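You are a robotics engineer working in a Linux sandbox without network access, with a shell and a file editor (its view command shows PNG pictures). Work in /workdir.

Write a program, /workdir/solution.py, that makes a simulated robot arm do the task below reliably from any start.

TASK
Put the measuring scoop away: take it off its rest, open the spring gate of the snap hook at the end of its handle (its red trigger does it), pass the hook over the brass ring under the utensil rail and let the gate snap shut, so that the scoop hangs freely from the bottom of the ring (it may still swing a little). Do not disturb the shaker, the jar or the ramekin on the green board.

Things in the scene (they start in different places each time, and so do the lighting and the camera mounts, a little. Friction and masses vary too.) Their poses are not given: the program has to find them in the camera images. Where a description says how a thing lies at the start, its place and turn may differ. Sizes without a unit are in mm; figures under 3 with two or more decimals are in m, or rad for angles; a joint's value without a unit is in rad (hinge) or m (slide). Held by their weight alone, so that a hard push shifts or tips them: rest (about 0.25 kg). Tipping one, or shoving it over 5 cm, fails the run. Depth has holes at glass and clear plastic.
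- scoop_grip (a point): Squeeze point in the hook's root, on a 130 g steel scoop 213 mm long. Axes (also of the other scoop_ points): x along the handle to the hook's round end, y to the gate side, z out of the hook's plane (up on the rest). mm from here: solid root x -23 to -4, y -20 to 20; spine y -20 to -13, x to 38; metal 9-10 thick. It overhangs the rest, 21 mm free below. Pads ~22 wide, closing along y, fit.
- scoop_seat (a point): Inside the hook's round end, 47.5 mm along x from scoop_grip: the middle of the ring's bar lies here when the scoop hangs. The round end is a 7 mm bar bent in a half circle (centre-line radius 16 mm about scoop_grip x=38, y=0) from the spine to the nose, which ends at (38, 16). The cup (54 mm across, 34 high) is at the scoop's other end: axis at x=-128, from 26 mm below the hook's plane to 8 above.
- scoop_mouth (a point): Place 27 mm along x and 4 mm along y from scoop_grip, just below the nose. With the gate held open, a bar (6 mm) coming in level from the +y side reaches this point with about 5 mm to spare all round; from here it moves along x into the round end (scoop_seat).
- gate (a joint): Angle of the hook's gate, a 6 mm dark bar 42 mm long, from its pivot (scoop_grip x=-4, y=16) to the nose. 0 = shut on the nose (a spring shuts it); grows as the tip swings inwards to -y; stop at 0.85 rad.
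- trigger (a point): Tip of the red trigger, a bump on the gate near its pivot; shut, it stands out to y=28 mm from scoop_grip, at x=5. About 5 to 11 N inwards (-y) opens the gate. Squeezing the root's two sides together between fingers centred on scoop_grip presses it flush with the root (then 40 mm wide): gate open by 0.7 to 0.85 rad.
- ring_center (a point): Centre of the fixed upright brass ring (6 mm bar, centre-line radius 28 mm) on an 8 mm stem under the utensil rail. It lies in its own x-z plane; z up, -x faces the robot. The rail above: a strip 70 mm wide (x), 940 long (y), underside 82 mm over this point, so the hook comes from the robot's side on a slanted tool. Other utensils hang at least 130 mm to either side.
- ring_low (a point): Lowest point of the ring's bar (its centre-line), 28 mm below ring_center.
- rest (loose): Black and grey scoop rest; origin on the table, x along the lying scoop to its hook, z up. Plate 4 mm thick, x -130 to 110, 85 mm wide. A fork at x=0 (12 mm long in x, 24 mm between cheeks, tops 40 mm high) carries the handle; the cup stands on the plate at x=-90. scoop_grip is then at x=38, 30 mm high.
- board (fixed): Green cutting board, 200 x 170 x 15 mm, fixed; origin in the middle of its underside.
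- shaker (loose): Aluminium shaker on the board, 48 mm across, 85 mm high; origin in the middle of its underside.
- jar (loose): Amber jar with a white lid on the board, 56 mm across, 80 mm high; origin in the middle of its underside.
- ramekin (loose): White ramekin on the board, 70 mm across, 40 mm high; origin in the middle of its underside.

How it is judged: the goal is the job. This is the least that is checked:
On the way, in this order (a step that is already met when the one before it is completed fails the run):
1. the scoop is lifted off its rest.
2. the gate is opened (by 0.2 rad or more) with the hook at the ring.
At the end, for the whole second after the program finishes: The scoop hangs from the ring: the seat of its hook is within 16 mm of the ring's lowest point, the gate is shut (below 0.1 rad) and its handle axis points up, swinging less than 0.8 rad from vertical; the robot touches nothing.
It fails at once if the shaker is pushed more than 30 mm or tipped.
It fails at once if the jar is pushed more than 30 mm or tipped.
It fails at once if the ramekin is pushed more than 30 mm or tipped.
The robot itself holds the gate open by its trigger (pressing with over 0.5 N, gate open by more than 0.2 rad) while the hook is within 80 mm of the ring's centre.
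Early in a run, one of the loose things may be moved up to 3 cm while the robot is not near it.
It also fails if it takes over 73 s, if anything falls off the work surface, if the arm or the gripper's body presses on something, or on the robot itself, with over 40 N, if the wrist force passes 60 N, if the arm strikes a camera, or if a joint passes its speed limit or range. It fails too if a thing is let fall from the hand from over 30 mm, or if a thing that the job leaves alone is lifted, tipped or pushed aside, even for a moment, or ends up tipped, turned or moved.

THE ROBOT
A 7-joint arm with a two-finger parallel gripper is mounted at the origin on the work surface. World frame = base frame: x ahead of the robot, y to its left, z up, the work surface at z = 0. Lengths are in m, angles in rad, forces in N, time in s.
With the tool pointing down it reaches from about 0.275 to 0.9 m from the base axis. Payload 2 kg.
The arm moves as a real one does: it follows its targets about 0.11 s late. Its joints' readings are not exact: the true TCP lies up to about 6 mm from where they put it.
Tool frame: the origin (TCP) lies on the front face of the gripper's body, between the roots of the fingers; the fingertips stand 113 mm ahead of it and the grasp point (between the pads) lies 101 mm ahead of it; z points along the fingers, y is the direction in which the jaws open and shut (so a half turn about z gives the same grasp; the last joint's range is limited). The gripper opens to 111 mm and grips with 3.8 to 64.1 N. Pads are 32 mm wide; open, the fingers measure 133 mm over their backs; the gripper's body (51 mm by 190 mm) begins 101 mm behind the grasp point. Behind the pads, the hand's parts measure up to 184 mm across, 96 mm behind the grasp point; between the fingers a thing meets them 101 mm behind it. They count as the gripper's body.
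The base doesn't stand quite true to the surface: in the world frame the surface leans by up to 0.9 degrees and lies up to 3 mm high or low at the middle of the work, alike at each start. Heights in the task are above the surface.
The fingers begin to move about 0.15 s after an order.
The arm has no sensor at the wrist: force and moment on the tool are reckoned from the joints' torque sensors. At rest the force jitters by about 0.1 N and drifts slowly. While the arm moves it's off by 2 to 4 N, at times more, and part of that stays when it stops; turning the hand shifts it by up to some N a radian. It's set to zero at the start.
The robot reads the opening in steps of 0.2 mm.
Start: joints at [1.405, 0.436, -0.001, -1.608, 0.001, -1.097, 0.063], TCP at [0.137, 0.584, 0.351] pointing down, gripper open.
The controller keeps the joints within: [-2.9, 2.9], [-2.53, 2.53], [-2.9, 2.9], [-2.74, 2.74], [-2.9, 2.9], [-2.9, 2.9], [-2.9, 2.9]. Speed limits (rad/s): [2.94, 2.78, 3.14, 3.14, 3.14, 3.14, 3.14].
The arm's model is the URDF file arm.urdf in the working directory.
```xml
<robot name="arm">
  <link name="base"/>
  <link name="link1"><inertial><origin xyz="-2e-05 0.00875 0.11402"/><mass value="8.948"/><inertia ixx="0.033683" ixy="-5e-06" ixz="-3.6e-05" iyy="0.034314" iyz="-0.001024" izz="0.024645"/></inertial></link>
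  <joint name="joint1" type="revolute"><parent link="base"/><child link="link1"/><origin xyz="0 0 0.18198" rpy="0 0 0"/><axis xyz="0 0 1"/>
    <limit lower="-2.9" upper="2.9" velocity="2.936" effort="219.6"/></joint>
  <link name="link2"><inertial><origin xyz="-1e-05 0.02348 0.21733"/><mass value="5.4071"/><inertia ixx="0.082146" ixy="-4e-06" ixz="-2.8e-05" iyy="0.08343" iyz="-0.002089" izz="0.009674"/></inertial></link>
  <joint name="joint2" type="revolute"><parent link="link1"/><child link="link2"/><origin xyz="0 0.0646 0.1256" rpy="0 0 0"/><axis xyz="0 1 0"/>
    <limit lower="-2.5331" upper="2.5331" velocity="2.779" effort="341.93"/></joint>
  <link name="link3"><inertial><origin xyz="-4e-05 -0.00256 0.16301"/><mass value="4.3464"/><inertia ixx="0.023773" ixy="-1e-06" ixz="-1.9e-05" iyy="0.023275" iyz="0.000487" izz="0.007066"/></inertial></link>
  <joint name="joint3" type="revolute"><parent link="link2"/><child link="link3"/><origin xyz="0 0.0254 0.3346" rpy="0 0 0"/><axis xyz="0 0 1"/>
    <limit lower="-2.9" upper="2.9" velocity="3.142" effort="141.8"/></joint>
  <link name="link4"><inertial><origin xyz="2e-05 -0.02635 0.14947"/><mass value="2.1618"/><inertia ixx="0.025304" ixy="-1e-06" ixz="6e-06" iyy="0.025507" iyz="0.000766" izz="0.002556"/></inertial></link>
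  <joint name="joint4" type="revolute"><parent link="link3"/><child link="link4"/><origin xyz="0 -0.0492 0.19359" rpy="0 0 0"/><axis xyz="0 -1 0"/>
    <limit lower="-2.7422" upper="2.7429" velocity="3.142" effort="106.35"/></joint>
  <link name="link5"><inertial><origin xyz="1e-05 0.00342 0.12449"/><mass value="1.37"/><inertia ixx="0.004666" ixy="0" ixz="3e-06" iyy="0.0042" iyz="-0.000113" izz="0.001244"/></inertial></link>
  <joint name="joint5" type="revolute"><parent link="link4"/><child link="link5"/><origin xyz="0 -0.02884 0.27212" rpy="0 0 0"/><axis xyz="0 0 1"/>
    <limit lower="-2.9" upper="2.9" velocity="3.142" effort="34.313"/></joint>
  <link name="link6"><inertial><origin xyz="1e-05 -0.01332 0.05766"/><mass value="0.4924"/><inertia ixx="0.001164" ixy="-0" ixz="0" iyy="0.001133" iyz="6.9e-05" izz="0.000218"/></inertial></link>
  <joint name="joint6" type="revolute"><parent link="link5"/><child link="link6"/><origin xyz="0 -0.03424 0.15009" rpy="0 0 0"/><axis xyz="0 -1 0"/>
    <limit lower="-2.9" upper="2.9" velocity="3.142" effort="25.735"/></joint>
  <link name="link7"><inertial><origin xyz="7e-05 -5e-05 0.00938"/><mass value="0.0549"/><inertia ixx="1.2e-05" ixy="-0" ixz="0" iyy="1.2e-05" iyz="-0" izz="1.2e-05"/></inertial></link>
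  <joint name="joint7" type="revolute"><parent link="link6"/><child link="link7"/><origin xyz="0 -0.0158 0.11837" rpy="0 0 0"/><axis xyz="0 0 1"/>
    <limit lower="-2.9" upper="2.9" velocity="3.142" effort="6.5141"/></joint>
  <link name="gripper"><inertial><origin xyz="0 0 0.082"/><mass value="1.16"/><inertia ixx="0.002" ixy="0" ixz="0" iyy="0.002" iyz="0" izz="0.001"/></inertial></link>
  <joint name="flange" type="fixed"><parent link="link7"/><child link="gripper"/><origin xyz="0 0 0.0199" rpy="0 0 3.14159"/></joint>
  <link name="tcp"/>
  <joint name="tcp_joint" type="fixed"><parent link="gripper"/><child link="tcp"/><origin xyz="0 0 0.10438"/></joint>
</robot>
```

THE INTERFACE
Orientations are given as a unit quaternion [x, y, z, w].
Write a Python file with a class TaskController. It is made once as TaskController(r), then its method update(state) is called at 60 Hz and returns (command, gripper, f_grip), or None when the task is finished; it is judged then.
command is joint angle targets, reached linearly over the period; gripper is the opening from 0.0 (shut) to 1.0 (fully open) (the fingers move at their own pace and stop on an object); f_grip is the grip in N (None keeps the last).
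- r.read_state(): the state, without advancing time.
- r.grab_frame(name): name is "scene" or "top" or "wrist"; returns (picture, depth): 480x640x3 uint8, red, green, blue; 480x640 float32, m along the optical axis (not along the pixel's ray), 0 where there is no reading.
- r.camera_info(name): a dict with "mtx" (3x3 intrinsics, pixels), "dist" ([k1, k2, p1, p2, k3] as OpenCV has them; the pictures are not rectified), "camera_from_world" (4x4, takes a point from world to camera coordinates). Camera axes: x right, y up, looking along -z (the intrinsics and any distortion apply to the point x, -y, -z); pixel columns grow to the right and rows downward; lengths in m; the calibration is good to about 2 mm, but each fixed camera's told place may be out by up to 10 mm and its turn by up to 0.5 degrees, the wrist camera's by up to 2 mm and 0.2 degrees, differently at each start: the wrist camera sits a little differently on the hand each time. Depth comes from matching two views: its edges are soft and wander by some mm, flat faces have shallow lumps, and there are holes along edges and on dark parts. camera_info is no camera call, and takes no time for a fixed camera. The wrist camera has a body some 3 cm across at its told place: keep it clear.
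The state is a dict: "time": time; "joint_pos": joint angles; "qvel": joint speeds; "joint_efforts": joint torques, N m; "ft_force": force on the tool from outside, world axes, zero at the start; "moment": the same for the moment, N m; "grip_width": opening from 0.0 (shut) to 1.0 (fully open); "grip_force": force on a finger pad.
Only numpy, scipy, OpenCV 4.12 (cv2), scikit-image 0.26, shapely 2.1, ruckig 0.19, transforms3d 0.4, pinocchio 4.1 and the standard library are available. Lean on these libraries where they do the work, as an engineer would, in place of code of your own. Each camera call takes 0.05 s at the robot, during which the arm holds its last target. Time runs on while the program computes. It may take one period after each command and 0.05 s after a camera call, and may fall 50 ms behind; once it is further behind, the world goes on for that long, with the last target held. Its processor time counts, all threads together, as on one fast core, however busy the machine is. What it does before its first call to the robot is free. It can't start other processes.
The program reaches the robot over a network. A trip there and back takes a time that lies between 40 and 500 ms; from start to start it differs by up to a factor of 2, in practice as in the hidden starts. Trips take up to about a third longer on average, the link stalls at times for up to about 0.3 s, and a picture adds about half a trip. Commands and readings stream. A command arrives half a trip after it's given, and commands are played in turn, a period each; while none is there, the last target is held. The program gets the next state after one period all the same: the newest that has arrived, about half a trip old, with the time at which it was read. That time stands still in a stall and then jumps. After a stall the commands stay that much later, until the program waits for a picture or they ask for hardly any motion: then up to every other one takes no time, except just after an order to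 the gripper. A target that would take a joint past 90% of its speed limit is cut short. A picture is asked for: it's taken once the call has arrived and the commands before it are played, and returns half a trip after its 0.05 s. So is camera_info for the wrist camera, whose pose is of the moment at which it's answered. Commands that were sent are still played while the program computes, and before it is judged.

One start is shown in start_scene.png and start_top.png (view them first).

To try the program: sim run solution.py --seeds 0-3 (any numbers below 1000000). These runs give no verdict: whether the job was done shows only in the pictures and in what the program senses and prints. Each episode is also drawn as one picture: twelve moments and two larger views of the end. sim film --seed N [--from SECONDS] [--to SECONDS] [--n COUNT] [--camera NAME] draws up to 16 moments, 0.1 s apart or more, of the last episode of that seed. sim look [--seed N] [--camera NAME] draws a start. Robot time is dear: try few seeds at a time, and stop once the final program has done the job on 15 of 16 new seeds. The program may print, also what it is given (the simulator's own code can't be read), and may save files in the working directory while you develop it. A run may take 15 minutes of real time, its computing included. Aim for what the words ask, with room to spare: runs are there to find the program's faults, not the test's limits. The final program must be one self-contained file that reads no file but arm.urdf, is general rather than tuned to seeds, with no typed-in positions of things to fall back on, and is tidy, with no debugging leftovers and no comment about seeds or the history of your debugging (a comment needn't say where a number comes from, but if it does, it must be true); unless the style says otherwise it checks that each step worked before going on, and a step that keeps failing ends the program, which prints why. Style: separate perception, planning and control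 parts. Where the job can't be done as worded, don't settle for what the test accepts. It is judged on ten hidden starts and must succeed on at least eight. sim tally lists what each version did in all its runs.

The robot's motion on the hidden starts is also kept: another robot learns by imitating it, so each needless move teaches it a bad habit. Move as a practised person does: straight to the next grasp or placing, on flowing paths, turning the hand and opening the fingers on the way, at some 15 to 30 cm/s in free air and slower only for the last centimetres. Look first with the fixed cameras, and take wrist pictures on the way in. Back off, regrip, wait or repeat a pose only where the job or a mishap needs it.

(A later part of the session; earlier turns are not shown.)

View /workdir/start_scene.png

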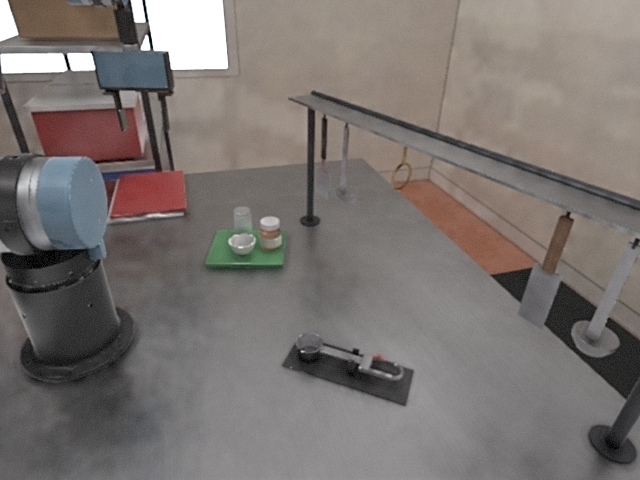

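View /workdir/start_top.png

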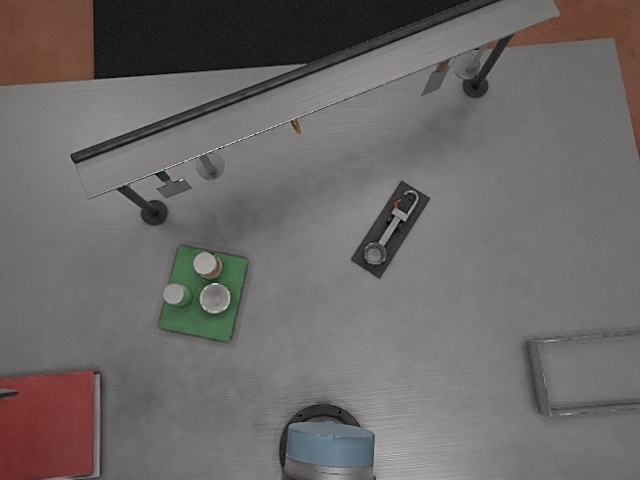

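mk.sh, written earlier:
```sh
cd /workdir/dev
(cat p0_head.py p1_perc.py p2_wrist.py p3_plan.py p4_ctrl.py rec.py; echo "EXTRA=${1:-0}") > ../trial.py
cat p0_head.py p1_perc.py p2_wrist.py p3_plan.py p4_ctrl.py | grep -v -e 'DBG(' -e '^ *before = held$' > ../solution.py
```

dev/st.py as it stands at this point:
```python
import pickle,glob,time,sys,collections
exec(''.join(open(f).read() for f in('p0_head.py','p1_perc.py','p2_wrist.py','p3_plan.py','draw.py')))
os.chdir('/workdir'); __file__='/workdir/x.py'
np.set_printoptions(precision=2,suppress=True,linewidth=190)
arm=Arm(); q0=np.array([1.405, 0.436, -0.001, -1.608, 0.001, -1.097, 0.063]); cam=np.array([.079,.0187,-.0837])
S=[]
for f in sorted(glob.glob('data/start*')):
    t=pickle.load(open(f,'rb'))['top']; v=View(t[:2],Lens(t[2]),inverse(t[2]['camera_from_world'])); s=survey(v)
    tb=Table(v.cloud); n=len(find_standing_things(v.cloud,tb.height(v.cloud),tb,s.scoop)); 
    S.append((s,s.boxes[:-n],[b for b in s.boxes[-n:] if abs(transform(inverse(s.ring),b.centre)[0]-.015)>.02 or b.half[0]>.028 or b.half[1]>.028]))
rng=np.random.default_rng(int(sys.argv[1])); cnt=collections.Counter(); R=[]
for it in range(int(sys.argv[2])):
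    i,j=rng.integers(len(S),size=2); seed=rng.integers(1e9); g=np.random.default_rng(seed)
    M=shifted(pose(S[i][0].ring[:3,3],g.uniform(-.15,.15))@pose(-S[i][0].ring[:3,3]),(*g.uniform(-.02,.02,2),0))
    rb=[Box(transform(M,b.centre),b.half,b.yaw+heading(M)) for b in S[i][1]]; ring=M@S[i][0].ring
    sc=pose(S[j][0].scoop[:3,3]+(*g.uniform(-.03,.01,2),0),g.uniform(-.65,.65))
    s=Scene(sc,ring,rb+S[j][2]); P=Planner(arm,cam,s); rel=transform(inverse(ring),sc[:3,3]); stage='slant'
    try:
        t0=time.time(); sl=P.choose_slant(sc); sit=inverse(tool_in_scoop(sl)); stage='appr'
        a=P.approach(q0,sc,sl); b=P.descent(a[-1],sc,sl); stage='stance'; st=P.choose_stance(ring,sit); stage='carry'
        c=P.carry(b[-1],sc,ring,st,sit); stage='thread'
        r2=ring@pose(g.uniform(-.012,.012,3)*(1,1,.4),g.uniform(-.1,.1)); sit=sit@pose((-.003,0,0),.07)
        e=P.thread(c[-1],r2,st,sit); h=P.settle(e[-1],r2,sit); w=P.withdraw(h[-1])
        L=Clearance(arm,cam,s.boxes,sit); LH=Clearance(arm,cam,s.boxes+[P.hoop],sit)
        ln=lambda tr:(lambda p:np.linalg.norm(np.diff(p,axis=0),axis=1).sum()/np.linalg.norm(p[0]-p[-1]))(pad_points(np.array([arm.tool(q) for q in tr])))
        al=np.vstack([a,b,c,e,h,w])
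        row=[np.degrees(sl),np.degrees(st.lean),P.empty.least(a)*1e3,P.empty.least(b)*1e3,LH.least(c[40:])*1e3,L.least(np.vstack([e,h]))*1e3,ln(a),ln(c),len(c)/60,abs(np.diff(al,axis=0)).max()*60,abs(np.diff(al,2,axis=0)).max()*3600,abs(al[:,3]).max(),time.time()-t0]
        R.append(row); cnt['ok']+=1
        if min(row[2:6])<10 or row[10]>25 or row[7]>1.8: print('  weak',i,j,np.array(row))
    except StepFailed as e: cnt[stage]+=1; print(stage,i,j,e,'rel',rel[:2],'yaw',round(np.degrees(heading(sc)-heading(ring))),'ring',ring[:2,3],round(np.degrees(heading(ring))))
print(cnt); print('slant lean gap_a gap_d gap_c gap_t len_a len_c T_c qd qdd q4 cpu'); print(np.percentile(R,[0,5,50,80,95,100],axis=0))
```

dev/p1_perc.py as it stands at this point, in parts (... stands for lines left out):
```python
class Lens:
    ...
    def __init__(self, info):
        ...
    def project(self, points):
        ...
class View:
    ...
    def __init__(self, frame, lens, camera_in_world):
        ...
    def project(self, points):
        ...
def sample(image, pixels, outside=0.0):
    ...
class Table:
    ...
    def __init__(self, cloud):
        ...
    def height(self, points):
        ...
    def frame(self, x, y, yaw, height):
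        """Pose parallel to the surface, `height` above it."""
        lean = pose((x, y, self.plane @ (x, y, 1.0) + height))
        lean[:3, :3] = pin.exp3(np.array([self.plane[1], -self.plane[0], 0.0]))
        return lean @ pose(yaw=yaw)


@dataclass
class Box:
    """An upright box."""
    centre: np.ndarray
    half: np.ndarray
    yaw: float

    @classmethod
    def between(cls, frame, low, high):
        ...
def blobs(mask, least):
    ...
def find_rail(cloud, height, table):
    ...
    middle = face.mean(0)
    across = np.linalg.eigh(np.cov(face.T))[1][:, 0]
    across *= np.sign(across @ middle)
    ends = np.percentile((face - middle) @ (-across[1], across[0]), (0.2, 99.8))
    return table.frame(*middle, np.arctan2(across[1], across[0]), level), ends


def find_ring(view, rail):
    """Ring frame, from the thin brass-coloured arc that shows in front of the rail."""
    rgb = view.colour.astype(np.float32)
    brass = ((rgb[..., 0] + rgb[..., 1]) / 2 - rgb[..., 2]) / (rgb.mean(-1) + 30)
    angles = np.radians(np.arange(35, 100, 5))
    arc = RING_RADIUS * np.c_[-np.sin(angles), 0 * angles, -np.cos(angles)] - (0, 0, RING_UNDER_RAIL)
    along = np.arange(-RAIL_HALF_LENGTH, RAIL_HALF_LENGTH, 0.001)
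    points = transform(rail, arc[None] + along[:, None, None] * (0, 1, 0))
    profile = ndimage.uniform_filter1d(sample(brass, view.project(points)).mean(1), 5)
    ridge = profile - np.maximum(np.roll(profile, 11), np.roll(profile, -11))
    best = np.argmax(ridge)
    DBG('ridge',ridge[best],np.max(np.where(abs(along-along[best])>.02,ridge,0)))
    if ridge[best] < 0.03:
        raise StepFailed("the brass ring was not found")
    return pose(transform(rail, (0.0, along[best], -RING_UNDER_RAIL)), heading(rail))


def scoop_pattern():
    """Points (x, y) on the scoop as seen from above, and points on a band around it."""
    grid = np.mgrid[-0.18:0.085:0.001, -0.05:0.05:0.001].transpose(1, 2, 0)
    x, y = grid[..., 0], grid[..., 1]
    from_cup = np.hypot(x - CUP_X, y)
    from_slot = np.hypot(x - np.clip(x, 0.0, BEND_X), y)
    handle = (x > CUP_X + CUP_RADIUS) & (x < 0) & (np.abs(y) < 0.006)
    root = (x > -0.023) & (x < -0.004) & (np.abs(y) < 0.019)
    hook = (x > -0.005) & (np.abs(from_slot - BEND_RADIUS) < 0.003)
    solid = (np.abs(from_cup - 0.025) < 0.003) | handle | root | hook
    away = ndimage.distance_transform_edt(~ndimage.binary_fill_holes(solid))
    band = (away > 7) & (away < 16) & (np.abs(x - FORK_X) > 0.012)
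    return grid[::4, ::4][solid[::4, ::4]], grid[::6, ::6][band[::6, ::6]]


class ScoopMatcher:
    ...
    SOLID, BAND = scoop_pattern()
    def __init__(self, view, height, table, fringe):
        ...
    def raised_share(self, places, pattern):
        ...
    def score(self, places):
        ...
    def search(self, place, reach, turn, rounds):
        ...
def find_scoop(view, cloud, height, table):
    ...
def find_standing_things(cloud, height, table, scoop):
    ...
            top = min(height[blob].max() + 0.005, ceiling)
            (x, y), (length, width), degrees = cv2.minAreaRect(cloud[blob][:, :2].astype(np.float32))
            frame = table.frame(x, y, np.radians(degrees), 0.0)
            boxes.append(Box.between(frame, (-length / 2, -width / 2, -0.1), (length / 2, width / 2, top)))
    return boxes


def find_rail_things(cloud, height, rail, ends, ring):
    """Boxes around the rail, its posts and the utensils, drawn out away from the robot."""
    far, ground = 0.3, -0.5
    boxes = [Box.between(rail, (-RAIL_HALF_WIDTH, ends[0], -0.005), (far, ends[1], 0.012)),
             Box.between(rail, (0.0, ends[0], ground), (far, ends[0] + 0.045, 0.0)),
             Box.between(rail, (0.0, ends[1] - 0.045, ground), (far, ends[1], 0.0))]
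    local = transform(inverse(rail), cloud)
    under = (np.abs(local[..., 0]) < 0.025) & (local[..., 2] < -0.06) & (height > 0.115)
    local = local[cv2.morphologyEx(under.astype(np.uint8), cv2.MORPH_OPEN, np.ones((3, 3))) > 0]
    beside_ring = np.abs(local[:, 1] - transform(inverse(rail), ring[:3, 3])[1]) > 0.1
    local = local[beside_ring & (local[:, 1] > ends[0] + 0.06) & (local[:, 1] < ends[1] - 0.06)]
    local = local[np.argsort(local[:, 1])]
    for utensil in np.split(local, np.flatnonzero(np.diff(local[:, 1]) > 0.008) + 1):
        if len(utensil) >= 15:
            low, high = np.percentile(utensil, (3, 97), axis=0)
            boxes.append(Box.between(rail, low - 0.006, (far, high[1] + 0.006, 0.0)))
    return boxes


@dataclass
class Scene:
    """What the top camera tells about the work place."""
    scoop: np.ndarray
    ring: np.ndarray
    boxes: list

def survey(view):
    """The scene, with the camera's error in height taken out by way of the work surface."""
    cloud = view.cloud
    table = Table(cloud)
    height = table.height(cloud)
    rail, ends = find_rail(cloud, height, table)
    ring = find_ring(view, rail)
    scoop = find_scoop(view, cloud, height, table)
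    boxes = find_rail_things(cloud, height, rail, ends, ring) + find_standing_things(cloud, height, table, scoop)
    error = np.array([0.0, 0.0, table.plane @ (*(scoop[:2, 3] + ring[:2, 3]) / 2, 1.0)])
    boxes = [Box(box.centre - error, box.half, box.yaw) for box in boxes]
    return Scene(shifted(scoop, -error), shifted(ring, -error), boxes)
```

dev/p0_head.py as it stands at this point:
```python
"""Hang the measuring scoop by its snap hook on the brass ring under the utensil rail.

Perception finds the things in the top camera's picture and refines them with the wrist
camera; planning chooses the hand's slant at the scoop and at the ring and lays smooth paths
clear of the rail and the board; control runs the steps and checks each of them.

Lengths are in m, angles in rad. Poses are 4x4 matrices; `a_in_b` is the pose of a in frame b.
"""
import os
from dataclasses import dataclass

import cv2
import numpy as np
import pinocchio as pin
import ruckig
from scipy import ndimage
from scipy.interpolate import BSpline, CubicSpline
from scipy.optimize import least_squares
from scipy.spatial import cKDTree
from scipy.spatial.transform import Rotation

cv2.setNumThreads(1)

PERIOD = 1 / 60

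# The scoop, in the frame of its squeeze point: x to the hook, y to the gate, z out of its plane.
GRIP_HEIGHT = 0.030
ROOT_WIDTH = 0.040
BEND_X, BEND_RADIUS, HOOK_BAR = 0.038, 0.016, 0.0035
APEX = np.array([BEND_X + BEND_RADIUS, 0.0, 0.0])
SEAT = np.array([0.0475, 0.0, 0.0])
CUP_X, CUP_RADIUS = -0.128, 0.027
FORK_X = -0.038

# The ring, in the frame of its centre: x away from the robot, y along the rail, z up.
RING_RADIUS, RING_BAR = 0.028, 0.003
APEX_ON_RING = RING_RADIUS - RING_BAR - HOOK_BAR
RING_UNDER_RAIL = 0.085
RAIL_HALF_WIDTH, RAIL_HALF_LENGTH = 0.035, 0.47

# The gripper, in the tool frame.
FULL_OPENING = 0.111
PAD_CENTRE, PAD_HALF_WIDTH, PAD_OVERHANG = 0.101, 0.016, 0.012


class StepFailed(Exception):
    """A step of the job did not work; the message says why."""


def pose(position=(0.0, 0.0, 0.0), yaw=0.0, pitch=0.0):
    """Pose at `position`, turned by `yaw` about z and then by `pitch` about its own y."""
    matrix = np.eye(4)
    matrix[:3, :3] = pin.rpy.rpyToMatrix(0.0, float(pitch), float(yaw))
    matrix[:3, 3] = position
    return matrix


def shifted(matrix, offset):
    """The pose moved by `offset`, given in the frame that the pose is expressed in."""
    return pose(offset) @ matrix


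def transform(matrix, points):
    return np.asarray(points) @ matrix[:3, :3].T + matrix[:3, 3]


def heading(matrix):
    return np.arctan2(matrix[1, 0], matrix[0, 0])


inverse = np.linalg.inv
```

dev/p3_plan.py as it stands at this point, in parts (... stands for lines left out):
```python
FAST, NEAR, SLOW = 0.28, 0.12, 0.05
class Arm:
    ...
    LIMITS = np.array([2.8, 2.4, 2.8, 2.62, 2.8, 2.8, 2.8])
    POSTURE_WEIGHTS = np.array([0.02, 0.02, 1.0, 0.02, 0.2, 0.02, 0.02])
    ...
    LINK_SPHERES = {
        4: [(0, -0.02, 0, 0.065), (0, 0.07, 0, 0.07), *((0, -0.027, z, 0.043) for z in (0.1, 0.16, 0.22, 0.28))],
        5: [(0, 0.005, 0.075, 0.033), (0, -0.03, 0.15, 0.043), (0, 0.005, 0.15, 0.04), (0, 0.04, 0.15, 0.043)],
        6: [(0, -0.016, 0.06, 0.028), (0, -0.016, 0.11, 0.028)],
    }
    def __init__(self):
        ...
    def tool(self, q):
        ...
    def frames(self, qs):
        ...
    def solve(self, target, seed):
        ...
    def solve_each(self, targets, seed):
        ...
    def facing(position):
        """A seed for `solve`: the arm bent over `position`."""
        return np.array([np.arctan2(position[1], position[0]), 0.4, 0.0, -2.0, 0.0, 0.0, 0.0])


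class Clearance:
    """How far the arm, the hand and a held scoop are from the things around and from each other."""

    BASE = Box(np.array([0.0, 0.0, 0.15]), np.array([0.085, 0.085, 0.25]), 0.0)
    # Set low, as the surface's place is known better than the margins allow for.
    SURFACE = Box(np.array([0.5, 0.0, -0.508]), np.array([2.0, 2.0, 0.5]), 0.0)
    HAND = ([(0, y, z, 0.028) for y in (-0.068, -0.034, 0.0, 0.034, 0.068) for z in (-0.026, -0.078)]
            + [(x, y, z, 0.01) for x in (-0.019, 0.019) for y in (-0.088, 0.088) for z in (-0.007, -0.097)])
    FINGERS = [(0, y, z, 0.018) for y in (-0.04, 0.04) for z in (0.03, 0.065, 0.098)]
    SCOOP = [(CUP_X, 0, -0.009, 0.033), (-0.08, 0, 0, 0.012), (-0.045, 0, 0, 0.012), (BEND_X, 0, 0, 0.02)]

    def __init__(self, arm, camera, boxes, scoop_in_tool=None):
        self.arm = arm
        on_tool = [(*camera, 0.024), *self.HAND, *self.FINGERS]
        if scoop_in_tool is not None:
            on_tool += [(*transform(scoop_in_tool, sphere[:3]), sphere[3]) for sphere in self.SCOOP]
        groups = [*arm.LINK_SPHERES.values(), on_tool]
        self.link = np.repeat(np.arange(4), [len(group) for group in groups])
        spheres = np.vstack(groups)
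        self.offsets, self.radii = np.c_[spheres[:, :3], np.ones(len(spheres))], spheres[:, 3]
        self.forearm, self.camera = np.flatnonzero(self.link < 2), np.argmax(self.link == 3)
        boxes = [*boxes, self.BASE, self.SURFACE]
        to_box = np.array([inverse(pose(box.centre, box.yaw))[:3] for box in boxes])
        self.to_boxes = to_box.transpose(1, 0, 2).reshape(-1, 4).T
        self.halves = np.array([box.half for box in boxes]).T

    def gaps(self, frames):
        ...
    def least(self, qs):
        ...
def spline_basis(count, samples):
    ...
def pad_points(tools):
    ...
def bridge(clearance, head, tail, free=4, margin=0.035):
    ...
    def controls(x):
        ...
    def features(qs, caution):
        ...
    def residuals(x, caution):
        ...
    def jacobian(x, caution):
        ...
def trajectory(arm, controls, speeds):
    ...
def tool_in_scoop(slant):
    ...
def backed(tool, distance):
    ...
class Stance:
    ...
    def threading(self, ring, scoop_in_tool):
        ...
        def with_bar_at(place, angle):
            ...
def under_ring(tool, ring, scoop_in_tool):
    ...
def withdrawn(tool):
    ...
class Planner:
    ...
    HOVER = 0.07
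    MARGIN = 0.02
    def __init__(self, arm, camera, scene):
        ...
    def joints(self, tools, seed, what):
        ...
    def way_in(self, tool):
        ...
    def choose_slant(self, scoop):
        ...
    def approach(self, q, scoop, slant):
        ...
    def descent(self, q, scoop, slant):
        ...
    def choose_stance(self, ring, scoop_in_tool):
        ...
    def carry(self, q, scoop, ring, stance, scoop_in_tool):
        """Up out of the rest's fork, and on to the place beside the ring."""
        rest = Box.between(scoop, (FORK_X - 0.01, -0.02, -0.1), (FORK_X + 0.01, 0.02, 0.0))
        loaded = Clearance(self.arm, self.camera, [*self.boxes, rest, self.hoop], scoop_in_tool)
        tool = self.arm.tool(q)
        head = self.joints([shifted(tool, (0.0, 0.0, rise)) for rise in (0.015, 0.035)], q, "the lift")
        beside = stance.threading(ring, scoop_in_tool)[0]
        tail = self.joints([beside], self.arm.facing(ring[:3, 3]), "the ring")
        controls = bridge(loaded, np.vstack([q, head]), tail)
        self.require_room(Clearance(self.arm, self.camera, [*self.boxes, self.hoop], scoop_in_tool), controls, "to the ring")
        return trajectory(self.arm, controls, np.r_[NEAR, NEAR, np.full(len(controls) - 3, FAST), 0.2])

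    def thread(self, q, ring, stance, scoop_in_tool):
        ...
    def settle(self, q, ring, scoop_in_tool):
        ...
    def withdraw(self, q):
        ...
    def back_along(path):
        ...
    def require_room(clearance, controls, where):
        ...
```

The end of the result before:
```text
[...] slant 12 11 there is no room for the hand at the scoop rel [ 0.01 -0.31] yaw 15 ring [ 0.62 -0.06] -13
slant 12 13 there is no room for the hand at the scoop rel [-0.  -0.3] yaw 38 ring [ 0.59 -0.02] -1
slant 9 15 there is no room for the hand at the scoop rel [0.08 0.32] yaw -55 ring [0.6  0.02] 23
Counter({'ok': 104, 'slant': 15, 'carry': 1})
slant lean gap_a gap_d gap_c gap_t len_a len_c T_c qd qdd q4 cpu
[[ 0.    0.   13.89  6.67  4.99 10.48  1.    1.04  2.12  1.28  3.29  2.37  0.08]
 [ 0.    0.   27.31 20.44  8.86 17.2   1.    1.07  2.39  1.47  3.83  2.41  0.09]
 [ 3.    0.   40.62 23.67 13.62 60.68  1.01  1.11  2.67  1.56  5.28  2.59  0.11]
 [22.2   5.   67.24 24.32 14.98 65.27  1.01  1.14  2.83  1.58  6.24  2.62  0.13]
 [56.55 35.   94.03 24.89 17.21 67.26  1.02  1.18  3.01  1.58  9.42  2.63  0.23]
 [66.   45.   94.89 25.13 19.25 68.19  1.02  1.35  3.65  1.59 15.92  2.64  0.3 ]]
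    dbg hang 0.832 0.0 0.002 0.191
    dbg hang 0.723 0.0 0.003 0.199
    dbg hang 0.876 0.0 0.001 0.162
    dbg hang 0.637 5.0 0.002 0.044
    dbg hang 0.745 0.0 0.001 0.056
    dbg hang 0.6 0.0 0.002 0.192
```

```bash
cd /workdir/dev; python3 - <<'E'
s=open('p1_perc.py').read()
s=s.replace('''    rgb = view.colour.astype(np.float32)
    brass = ((rgb[..., 0] + rgb[..., 1]) / 2 - rgb[..., 2]) / (rgb.mean(-1) + 30)
''','''    red, green, blue = cv2.split(view.colour.astype(np.float32))
    brass = (green - blue - 0.5 * (red - green)) / (green + 30)
''')
open('p1_perc.py','w').write(s)
E
OMP_NUM_THREADS=1 python3 st.py 1 1 | grep ridge | tr '\n' ' '; cd ..; for s in $(seq 200 263); do sim look --seed $s --camera top; done | cut -d' ' -f2 > l.txt; python3 -c "
import cv2,numpy as np
I=[cv2.resize(cv2.imread(f.strip())[:370,40:600],(280,185),interpolation=cv2.INTER_AREA) for f in open('l.txt')]
for i,im in enumerate(I): cv2.putText(im,str(200+i),(2,180),0,.5,(0,255,255))
I+=[I[0]*0]*6
cv2.imwrite('m2.png',np.vstack([np.hstack(I[k:k+7]) for k in range(0,70,7)]))
"
```

View /workdir/m2.png

```text
    dbg ridge 0.06 0.019     dbg ridge 0.072 0.005     dbg ridge 0.097 0.006     dbg ridge 0.092 0.005     dbg ridge 0.073 0.008     dbg ridge 0.078 0.01     dbg ridge 0.099 0.008     dbg ridge 0.05 0.01     dbg ridge 0.075 0.008     dbg ridge 0.087 0.008     dbg ridge 0.065 0.02     dbg ridge 0.072 0.015     dbg ridge 0.074 0.006     dbg ridge 0.054 0.003     dbg ridge 0.103 0.004     dbg ridge 0.091 0.061
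```

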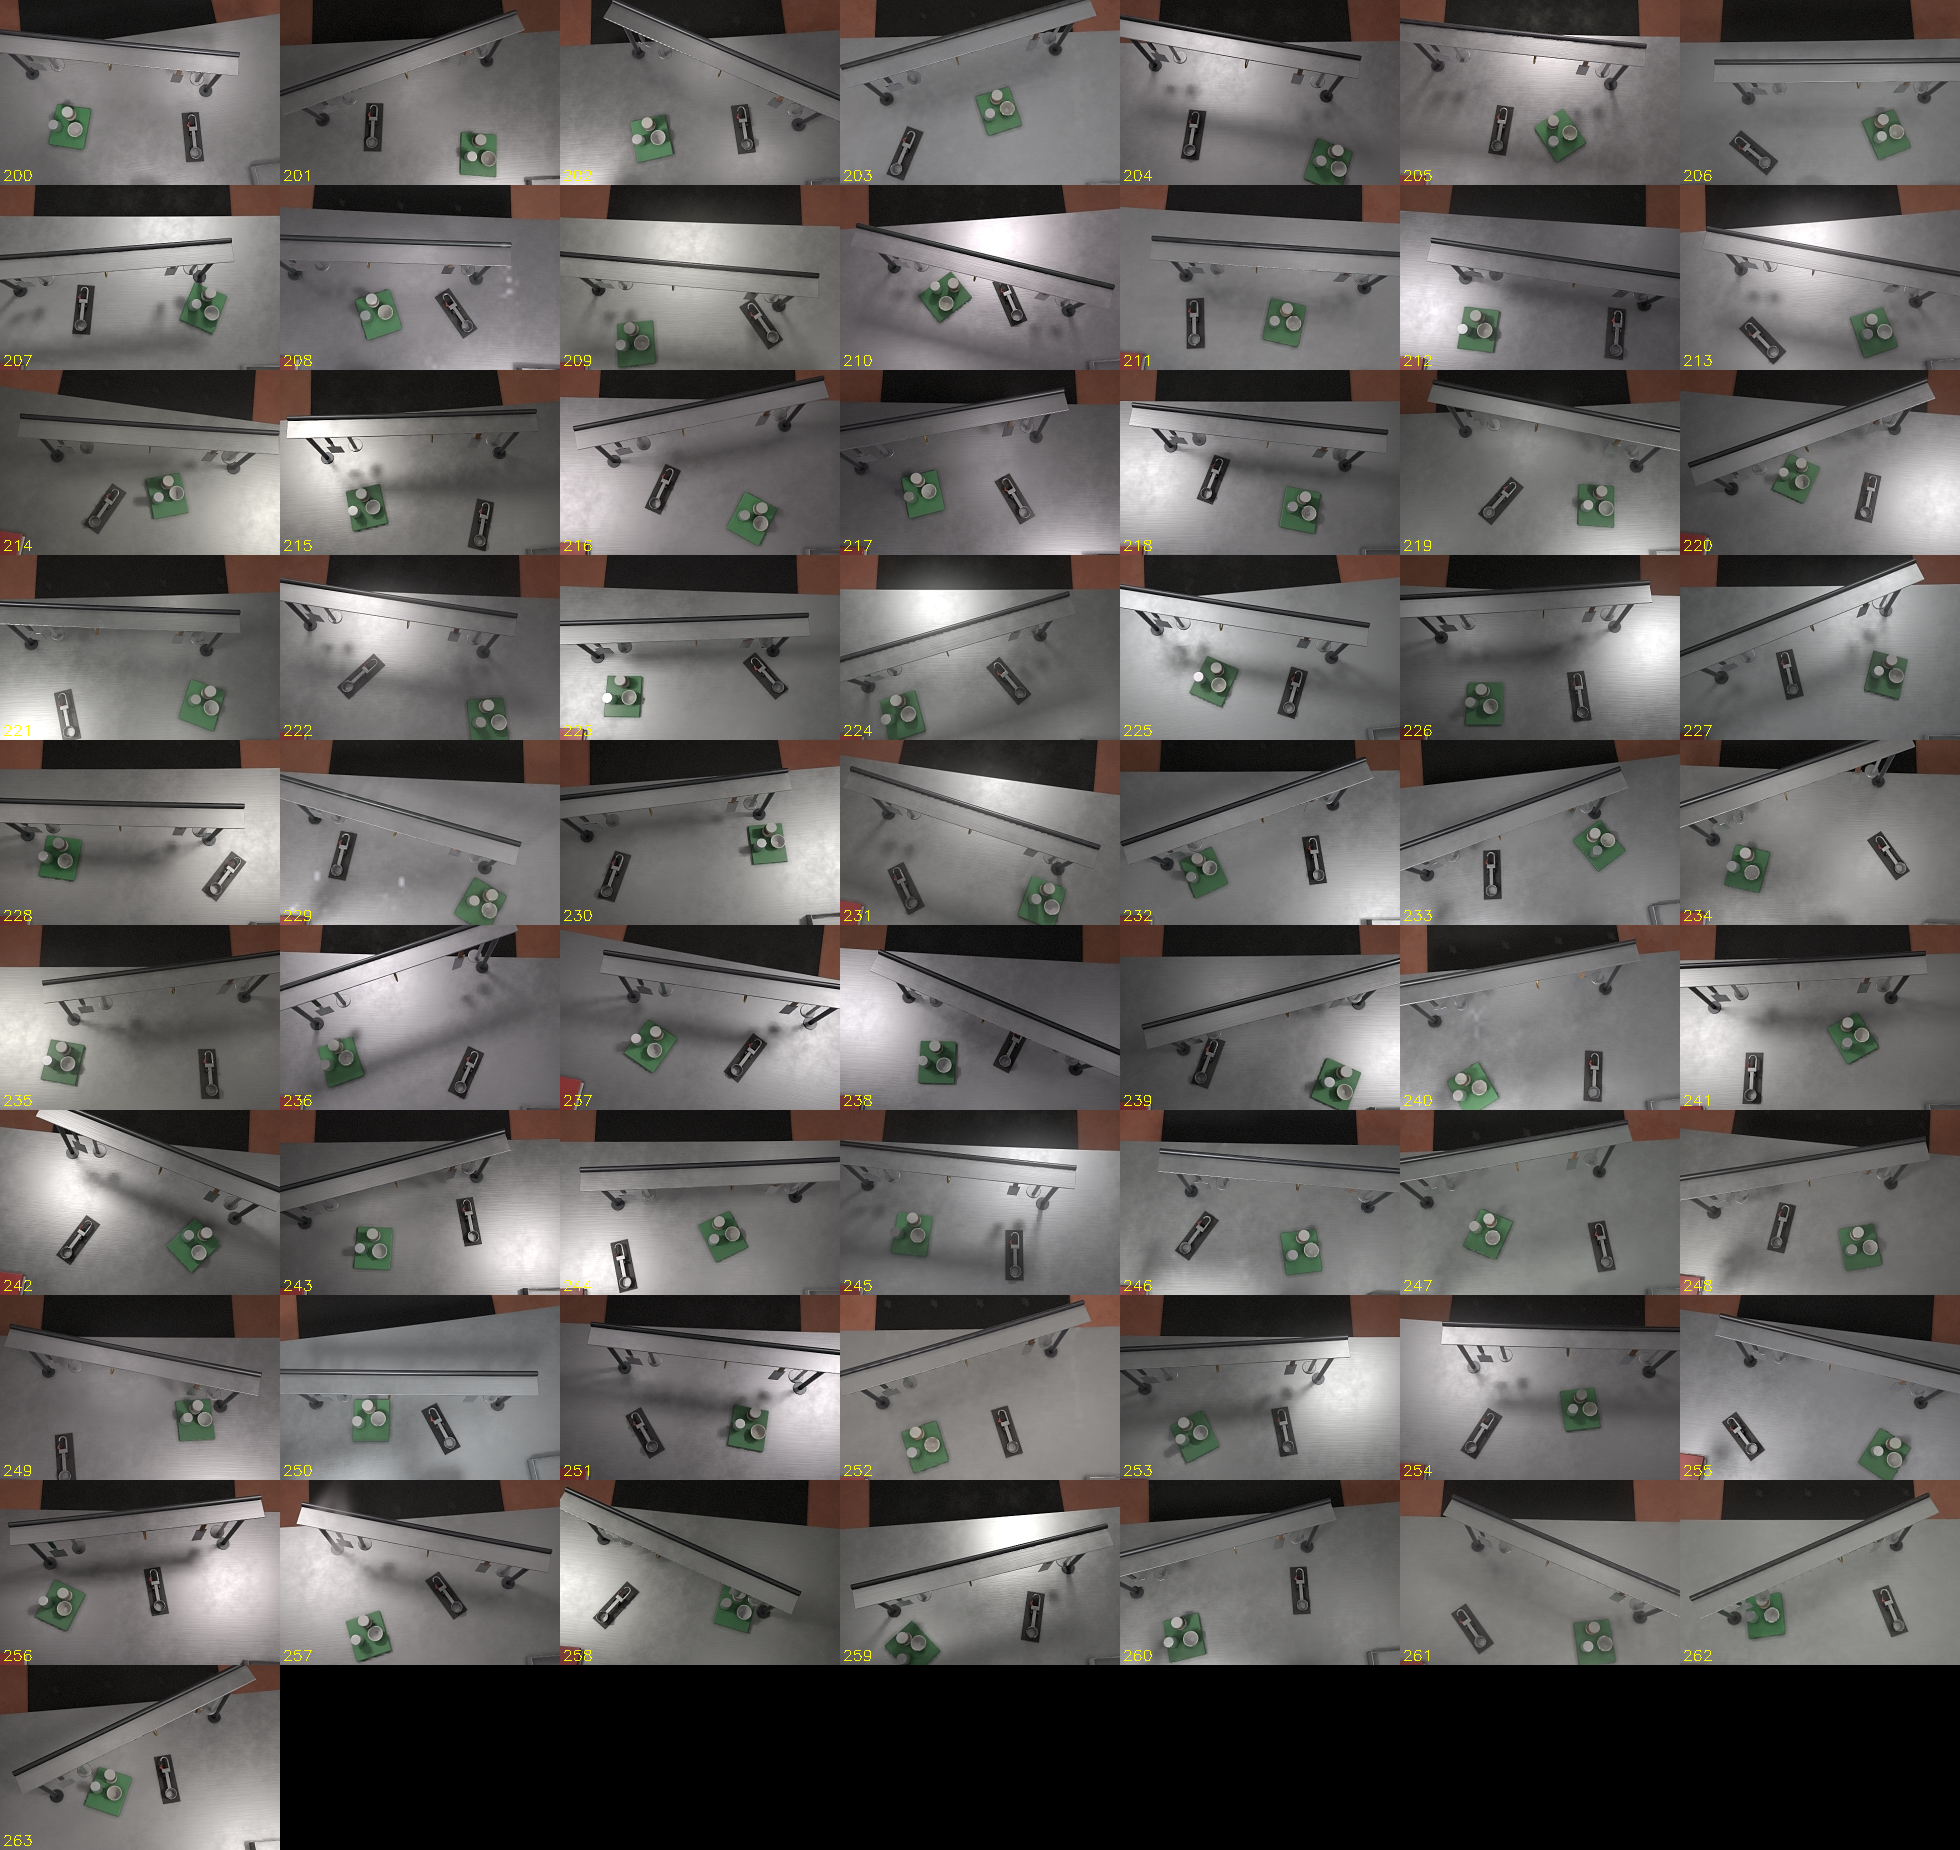

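```bash
cd /workdir/dev; python3 - <<'E'
s=open('p1_perc.py').read()
s=s.replace('''    brass = (green - blue - 0.5 * (red - green)) / (green + 30)
''','''    # Yellow, but neither the red of wood nor the green of the board.
    brass = np.maximum(np.minimum(green - blue - 0.5 * (red - green), 0.5 * (red - blue)), 0) / (green + 30)
''').replace("ridge[best] < 0.03","ridge[best] < 0.015")
open('p1_perc.py','w').write(s)
E
OMP_NUM_THREADS=1 python3 st.py 1 1 | grep ridge | tr '\n' ' '; sh mk.sh 0; cd ..;  sim run trial.py --seeds 250,210,220,102
```

```text
    dbg ridge 0.056 0.013     dbg ridge 0.078 0.006     dbg ridge 0.082 0.0     dbg ridge 0.09 0.002     dbg ridge 0.042 0.0     dbg ridge 0.046 0.0     dbg ridge 0.099 0.004     dbg ridge 0.025 0.0     dbg ridge 0.074 0.002     dbg ridge 0.079 0.001     dbg ridge 0.052 0.001     dbg ridge 0.05 0.005     dbg ridge 0.069 0.001     dbg ridge 0.054 0.003     dbg ridge 0.103 0.002     dbg ridge 0.065 0.027 seed 250: ran (16.0 s, 0.63 s of it while the program computed)
  peaks (forces smoothed over 0.04 s; joint_speed as a share of its limit): {'wrist_N': 2.06, 'joint_speed': 0.5}
  printed:
      dbg ridge 0.088 0.0
      dbg lying 0.868 0.842
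      dbg slant 27.0 -0.1 -3.9 1.8 -0.0 -0.1 0.1
      dbg stance 5.0 -16.0
      dbg held 0.848 0.0
      dbg ring 0.966
      dbg inhand -5.3 -0.3 0.1 -0.1 0.5 3.8 ring -4.3 -7.5 -0.5 -0.4 -0.1 -0.2
      dbg seat 0.775 0.838
      dbg bar 45.409 0.034 -0.144
      dbg hang 0.723 0.0 0.001 0.163
    The scoop hangs from the ring.
      end at 14.1583
    /workdir/data/run_1799221508180801557.pkl
seed 210: ran (2.08 s, 0.23 s of it while the program computed)
  peaks (forces smoothed over 0.04 s; joint_speed as a share of its limit): {'wrist_N': 0.02, 'joint_speed': 0.0}
  printed:
      dbg ridge 0.038 0.008
    Stopped: there is no room for the hand at the scoop.
      end at 0.475
    /workdir/data/run_1799221501283469259.pkl
seed 220: ran (15.79 s, 0.72 s of it while the program computed)
  peaks (forces smoothed over 0.04 s; joint_speed as a share of its limit): {'wrist_N': 4.82, 'joint_speed': 0.47}
  printed:
      dbg ridge 0.068 0.003
      dbg lying 0.873 0.876
      dbg slant 0.0 -4.0 -2.1 -2.0 0.4 0.2 0.1
      dbg stance 25.0 24.0
      dbg held 0.932 0.0
      dbg ring 0.949
      dbg inhand -4.4 1.6 1.7 -0.3 -0.1 5.7 ring -8.4 -1.8 -2.1 0.9 0.2 5.5
      dbg seat 0.628 0.801
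      dbg bar 45.212 -0.153 0.005
      dbg hang 0.558 0.0 0.002 0.151
    The scoop hangs from the ring.
      end at 14.075
    /workdir/data/run_1799221508164914803.pkl
seed 102: ran (15.38 s, 0.75 s of it while the program computed)
  peaks (forces smoothed over 0.04 s; joint_speed as a share of its limit): {'wrist_N': 2.81, 'joint_speed': 0.48}
  printed:
      dbg ridge 0.072 0.0
      dbg lying 0.865 0.632
      dbg slant 60.0 -9.5 -14.0 -0.5 -0.8 0.3 0.0
      dbg stance 35.0 -32.0
      dbg held 0.85 0.0
      dbg ring 0.919
      dbg inhand 1.7 0.9 0.7 -0.4 0.5 3.8 ring -15.7 -5.2 -3.8 0.0 -0.0 0.1
      dbg seat 0.768 0.801
      dbg bar 45.974 -0.818 0.079
      dbg hang 0.642 0.0 0.002 0.201
    The scoop hangs from the ring.
      end at 13.6333
    /workdir/data/run_1799221508648735684.pkl
seed 102 drawn, picture: /workdir/pics/film_28_102.png
seed 220 drawn, picture: /workdir/pics/film_28_220.png
seed 250 drawn, picture: /workdir/pics/film_28_250.png
4 run
```

```bash
cd /workdir/dev; python3 - <<'E'
s=open('p1_perc.py').read()
a=s.index("def find_ring("); b=s.index("def scoop_pattern")
s=s[:a]+'''def find_utensils(cloud, height, rail, ends):
    """For each utensil under the rail: its lowest and highest corner in the rail's frame."""
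    local = transform(inverse(rail), cloud)
    under = (np.abs(local[..., 0]) < 0.025) & (local[..., 2] < -0.13) & (height > 0.115)
    local = local[cv2.morphologyEx(under.astype(np.uint8), cv2.MORPH_OPEN, np.ones((3, 3))) > 0]
    local = local[(local[:, 1] > ends[0] + 0.06) & (local[:, 1] < ends[1] - 0.06)]
    local = local[np.argsort(local[:, 1])]
    parts = np.split(local, np.flatnonzero(np.diff(local[:, 1]) > 0.008) + 1)
    return [np.percentile(part, (3, 97), axis=0) + [[-0.006], [0.006]] for part in parts if len(part) >= 15]


def find_ring(view, rail, ends, utensils):
    """Ring frame, from the thin yellow arc that shows in front of the rail, away from the utensils."""
    red, green, blue = cv2.split(view.colour.astype(np.float32))
    yellow = (np.minimum(red, green) - blue) / (green + 30)
    angles = np.radians(np.arange(35, 100, 5))
    arc = RING_RADIUS * np.c_[-np.sin(angles), 0 * angles, -np.cos(angles)] - (0, 0, RING_UNDER_RAIL)
    along = np.arange(ends[0] + 0.1, ends[1] - 0.1, 0.001)
    points = transform(rail, arc[None] + along[:, None, None] * (0, 1, 0))
    profile = ndimage.uniform_filter1d(sample(yellow, view.project(points)).mean(1), 5)
    ridge = profile - np.maximum(np.roll(profile, 11), np.roll(profile, -11))
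    for low, high in utensils:
        ridge[(along > low[1] - 0.06) & (along < high[1] + 0.06)] = 0
    best = np.argmax(ridge)
    DBG('ridge',ridge[best],np.max(np.where(abs(along-along[best])>.02,ridge,0)),len(utensils))
    if ridge[best] < 0.03:
        raise StepFailed("the brass ring was not found")
    return pose(transform(rail, (0.0, along[best], -RING_UNDER_RAIL)), heading(rail))


'''+s[b:]
a=s.index("def find_rail_things"); b=s.index("@dataclass\nclass Scene")
s=s[:a]+'''def rail_boxes(rail, ends, utensils):
    """Boxes around the rail, its posts and the utensils, drawn out away from the robot."""
    far, ground = 0.3, -0.5
    return [Box.between(rail, (-RAIL_HALF_WIDTH, ends[0], -0.005), (far, ends[1], 0.012)),
            Box.between(rail, (0.0, ends[0], ground), (far, ends[0] + 0.045, 0.0)),
            Box.between(rail, (0.0, ends[1] - 0.045, ground), (far, ends[1], 0.0)),
            *(Box.between(rail, low, (far, high[1], 0.0)) for low, high in utensils)]


'''+s[b:]
s=s.replace("    ring = find_ring(view, rail)\n","    utensils = find_utensils(cloud, height, rail, ends)\n    ring = find_ring(view, rail, ends, utensils)\n").replace("find_rail_things(cloud, height, rail, ends, ring)","rail_boxes(rail, ends, utensils)")
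open('p1_perc.py','w').write(s)
s=open('p0_head.py').read().replace("RAIL_HALF_WIDTH, RAIL_HALF_LENGTH = 0.035, 0.47","RAIL_HALF_WIDTH = 0.035"); open('p0_head.py','w').write(s)
E
cat > t10.py <<'E'
import pickle,glob,time,sys
exec(''.join(open(f).read() for f in('p0_head.py','p1_perc.py','p2_wrist.py','p3_plan.py','draw.py')))
os.chdir('/workdir'); __file__='/workdir/x.py'
np.set_printoptions(precision=3,suppress=True,linewidth=190)
arm=Arm()
for f in sorted(glob.glob('data/run*'))[-4:]:
    D=pickle.load(open(f,'rb')); I=D['infos']; s=survey(View(D['frames'][0][1],Lens(I['top']),inverse(I['top']['camera_from_world'])))
    if len(D['frames'])>1: continue
    print(s.scoop[:3,3],heading(s.scoop),s.ring[:3,3],heading(s.ring),transform(inverse(s.ring),s.scoop[:3,3]))
    for b in s.boxes: print(transform(inverse(s.ring),b.centre),b.half)
    P=Planner(arm,D['mount'][:3,3],s)
    for sl in np.radians(np.arange(24,67,6)):
        tool=s.scoop@tool_in_scoop(sl); qs=arm.solve_each([*P.way_in(tool),tool,shifted(tool,(0,0,.02))],arm.facing(s.scoop[:3,3]))
        if qs is None: print(sl,None); continue
        g=P.empty.gaps(arm.frames(qs)); print(np.degrees(sl).round(),g.min(1),g.argmin(1),qs[0])
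E
python3 t10.py; python3 st.py 1 1 | grep ridge | tr '\n' ' '; cd ..; sim look --seed 210 --camera top
```

```text
    dbg ridge 0.153 0.018 4.0
[ 0.557 -0.174  0.031] 0.32402801059701153 [ 0.58  -0.029  0.294] -0.3288870195429564 [ 0.025 -0.145 -0.263]
[ 0.133 -0.012  0.088] [0.167 0.466 0.009]
[ 0.149 -0.459 -0.16 ] [0.15  0.022 0.25 ]
[ 0.149  0.429 -0.171] [0.15  0.022 0.25 ]
[ 0.141 -0.373 -0.026] [0.159 0.03  0.115]
[ 0.142 -0.284 -0.04 ] [0.157 0.024 0.128]
[ 0.139  0.249 -0.041] [0.16  0.036 0.122]
[ 0.143  0.344 -0.051] [0.157 0.034 0.131]
[-0.641  0.44  -0.333] [0.111 0.106 0.062]
[-0.065  0.14  -0.333] [0.093 0.1   0.062]
[-0.251 -0.703 -0.322] [0.102 0.088 0.062]
[ 0.017 -0.455 -0.327] [0.016 0.012 0.062]
[ 0.012  0.42  -0.338] [0.007 0.015 0.062]
[-0.299 -0.676 -0.304] [0.125 0.064 0.08 ]
[-0.049  0.186 -0.317] [0.031 0.029 0.08 ]
[-0.103  0.12  -0.316] [0.034 0.035 0.08 ]
[-0.012  0.112 -0.316] [0.034 0.026 0.08 ]
[ 0.013  0.42  -0.32 ] [0.007 0.013 0.08 ]
[ 0.012 -0.454 -0.309] [0.01  0.007 0.08 ]
[-0.048  0.182 -0.291] [0.028 0.023 0.106]
[-0.013  0.107 -0.293] [0.029 0.023 0.103]
24.0 [-0.024 -0.027 -0.046 -0.032] [21 22  9  9] [-0.544  0.399  0.09  -2.086  0.616 -0.434 -1.325]
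30.0 [-0.02  -0.028 -0.04  -0.039] [29 21  9  9] [-0.655  0.405  0.102 -2.136  0.947 -0.431 -1.734]
36.0 [-0.015 -0.022 -0.022 -0.022] [29 29 22 22] [-0.728  0.447  0.021 -2.401 -1.469  0.51   0.509]
42.0 [-0.001 -0.017 -0.021 -0.021] [29 29 21 21] [-0.808  0.497  0.049 -2.455 -1.296  0.627  0.261]
48.0 [ 0.009 -0.007 -0.019 -0.026] [35 29 21 21] [-0.876  0.572  0.053 -2.492 -1.212  0.768  0.079]
54.0 [ 0.014  0.003 -0.009 -0.027] [35 29 21 21] [-0.943  0.666  0.05  -2.515 -1.187  0.915 -0.067]
60.0 [ 0.023  0.012  0.003 -0.016] [35 29 21 21] [-1.007  0.775  0.044 -2.523 -1.202  1.055 -0.19 ]
66.0 [ 0.034  0.019  0.015 -0.004] [35 29 21 21] [-1.063  0.893  0.033 -2.514 -1.245  1.184 -0.293]
    dbg ridge 0.108 0.007 4.0
    dbg ridge 0.135 0.003 4.0
    dbg ridge 0.11 0.004 3.0
    dbg ridge 0.104 0.004 4.0     dbg ridge 0.134 0.003 4.0     dbg ridge 0.165 0.002 4.0     dbg ridge 0.156 0.003 4.0     dbg ridge 0.002 0.001 5.0 picture: /workdir/pics/look_98.png
Traceback (most recent call last):
  File "/workdir/dev/st.py", line 8, in <module>
    t=pickle.load(open(f,'rb'))['top']; v=View(t[:2],Lens(t[2]),inverse(t[2]['camera_from_world'])); s=survey(v)
                                                                                                       ~~~~~~^^^
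  File "<string>", line 313, in survey
  File "<string>", line 199, in find_ring
StepFailed: the brass ring was not found
```

```bash
cd /workdir/dev; python3 - <<'E'
s=open('p1_perc.py').read()
s=s.replace('''    return [np.percentile(part, (3, 97), axis=0) + [[-0.006], [0.006]] for part in parts if len(part) >= 15]
''','''    spans = [np.percentile(part, (3, 97), axis=0) for part in parts if len(part) >= 15]
    return [span + [(-0.006, -0.006, 0.0), (0.0, 0.006, 0.0)] for span in spans if np.ptp(span[:, 1]) > 0.02]
''').replace(",len(utensils))",",*[np.ptp(u[:,1]) for u in utensils],'z',*[u[0,2]+.378 for u in utensils])")
open('p1_perc.py','w').write(s)
s=open('p3_plan.py').read()
s=s.replace('''    FINGERS = [(0, y, z, 0.018) for y in (-0.04, 0.04) for z in (0.03, 0.065, 0.098)]
''','')
s=s.replace('''        on_tool = [(*camera, 0.024), *self.HAND, *self.FINGERS]
''','''        spread = 0.043 if scoop_in_tool is None else 0.025
        fingers = [(0, y, z, 0.018) for y in (-spread, spread) for z in (0.03, 0.065, 0.098)]
        on_tool = [(*camera, 0.024), *self.HAND, *fingers]
''').replace("in (0.015, 0.035)]","in (0.014, 0.03)]")
open('p3_plan.py','w').write(s)
E
cat >> t10.py <<'E'
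    sl=P.choose_slant(s.scoop); sit=inverse(tool_in_scoop(sl)); a=P.approach(D['frames'][0][2]['joint_pos'],s.scoop,sl); b=P.descent(a[-1],s.scoop,sl); st=P.choose_stance(s.ring,sit); print(sl,st)
    c=P.carry(b[-1],s.scoop,s.ring,st,sit); L=Clearance(arm,P.camera,s.boxes,sit)
    for q in c[:90:6]: print(desc(s.scoop,arm.tool(q)@sit),L.least([q]).round(3))
E
python3 t10.py | grep -v '^\[.*\] \[' ; OMP_NUM_THREADS=1 python3 st.py 1 120 | grep -v -e weak -e "^slant [0-9]"
```

```text
    dbg ridge 0.153 0.018 0.061 0.048 0.071 0.069 z 0.154 0.129 0.139 0.122
[ 0.557 -0.174  0.031] 0.32402801059701153 [ 0.58  -0.029  0.294] -0.3288870195429564 [ 0.025 -0.145 -0.263]
24.0 [-0.024 -0.027 -0.046 -0.032] [21 22  9  9] [-0.544  0.399  0.09  -2.086  0.616 -0.434 -1.325]
30.0 [-0.02  -0.028 -0.04  -0.039] [29 21  9  9] [-0.655  0.405  0.102 -2.136  0.947 -0.431 -1.734]
36.0 [-0.015 -0.022 -0.022 -0.022] [29 29 22 22] [-0.728  0.447  0.021 -2.401 -1.469  0.51   0.509]
42.0 [-0.001 -0.017 -0.019 -0.021] [29 29 21 21] [-0.808  0.497  0.049 -2.455 -1.296  0.627  0.261]
48.0 [ 0.008 -0.007 -0.013 -0.026] [35 29 21 21] [-0.876  0.572  0.053 -2.492 -1.212  0.768  0.079]
54.0 [ 0.015  0.003 -0.003 -0.023] [35 29 21 21] [-0.943  0.666  0.05  -2.515 -1.187  0.915 -0.067]
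60.0 [ 0.025  0.012  0.008 -0.011] [35 29 21 21] [-1.007  0.775  0.044 -2.523 -1.202  1.055 -0.19 ]
66.0 [0.037 0.021 0.021 0.002] [35 29 21 21] [-1.063  0.893  0.033 -2.514 -1.245  1.184 -0.293]
1.1519173063162575 Stance(lean=np.float64(0.6981317007977318), yaw=np.float64(-0.6081396998620492))
[ 0. -0.  0.  0. -0.  0.] -0.001
[-0.  -0.   0.6  0.  -0.   0. ] -0.001
[-0.  -0.   3.6  0.  -0.  -0. ] 0.002
[ 0.4  0.4 10.6  0.5 -0.1 -0.2] 0.009
[ 3.6  4.1 21.7  4.2 -1.1 -2. ] 0.008
[ 8.6 10.  31.1 10.5 -2.8 -4.9] 0.011
[13.2 15.7 38.8 17.  -4.4 -7.7] 0.017
[ 17.3  21.1  45.7  23.5  -6.1 -10.4] 0.025
[ 20.8  26.   52.2  30.1  -7.7 -13. ] 0.033
[ 23.8  30.5  58.5  36.8  -9.4 -15.5] 0.034
[ 26.3  34.5  64.6  43.5 -11.  -17.9] 0.037
[ 28.3  38.1  70.4  50.2 -12.6 -20.2] 0.04
[ 29.8  41.3  76.2  57.  -14.3 -22.4] 0.042
[ 30.8  44.   81.7  63.8 -16.  -24.5] 0.042
[ 31.3  46.4  87.1  70.5 -17.7 -26.5] 0.044
    dbg ridge 0.108 0.007 0.059 0.055 0.056 0.063 z 0.151 0.135 0.153 0.122
    dbg ridge 0.135 0.003 0.063 0.053 0.063 0.068 z 0.136 0.121 0.153 0.122
    dbg ridge 0.11 0.004 0.133 0.062 0.06 z 0.137 0.161 0.125
    dbg ridge 0.104 0.004 0.062 0.055 0.065 0.067 z 0.144 0.138 0.146 0.126
    dbg ridge 0.134 0.003 0.063 0.059 0.063 0.067 z 0.145 0.133 0.134 0.132
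    dbg ridge 0.165 0.002 0.062 0.048 0.059 0.067 z 0.155 0.135 0.146 0.118
    dbg ridge 0.156 0.003 0.061 0.052 0.059 0.071 z 0.142 0.13 0.152 0.127
    dbg ridge 0.112 0.002 0.06 0.053 0.064 0.071 z 0.157 0.131 0.145 0.126
    dbg ridge 0.119 0.003 0.055 0.058 0.067 0.07 z 0.146 0.126 0.149 0.122
    dbg ridge 0.147 0.001 0.06 0.052 0.064 0.072 z 0.145 0.132 0.145 0.13
    dbg ridge 0.078 0.003 0.062 0.052 0.06 0.067 z 0.157 0.136 0.136 0.126
    dbg ridge 0.105 0.002 0.065 0.053 0.065 0.065 z 0.149 0.135 0.149 0.128
    dbg ridge 0.116 0.005 0.057 0.054 0.063 0.063 z 0.152 0.129 0.149 0.125
    dbg ridge 0.121 0.002 0.065 0.049 0.059 0.071 z 0.149 0.135 0.148 0.125
    dbg ridge 0.129 0.004 0.058 0.048 0.06 0.064 z 0.147 0.13 0.139 0.124
    dbg ridge 0.121 0.005 0.06 0.045 0.057 0.058 z 0.136 0.127 0.161 0.13
    dbg ridge 0.089 0.002 0.061 0.05 0.063 0.066 z 0.141 0.126 0.147 0.125
    dbg ridge 0.169 0.002 0.066 0.054 0.06 0.062 z 0.15 0.135 0.159 0.129
    dbg ridge 0.161 0.003 0.063 0.054 0.061 0.068 z 0.148 0.13 0.152 0.125
carry 12 12 there is no clear path to the ring rel [-0.02 -0.33] yaw -22 ring [ 0.62 -0.03] -15
Counter({'ok': 104, 'slant': 15, 'carry': 1})
slant lean gap_a gap_d gap_c gap_t len_a len_c T_c qd qdd q4 cpu
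[[ 0.    0.   21.59  6.66 12.38 12.38  1.    1.04  2.18  1.35  3.39  2.38  0.08]
 [ 0.    0.   26.33 20.37 16.39 17.33  1.    1.07  2.43  1.49  3.86  2.41  0.09]
 [ 3.    0.   41.2  23.89 24.01 60.68  1.01  1.13  2.73  1.57  5.25  2.59  0.11]
 [22.2   5.   67.27 24.31 25.04 65.32  1.01  1.16  2.88  1.58  6.73  2.62  0.13]
 [54.   34.25 94.03 24.89 27.66 67.44  1.02  1.2   3.06  1.58  9.93  2.63  0.2 ]
 [66.   45.   94.89 25.13 28.29 68.19  1.02  1.25  3.22  1.6  15.95  2.64  0.23]]
```

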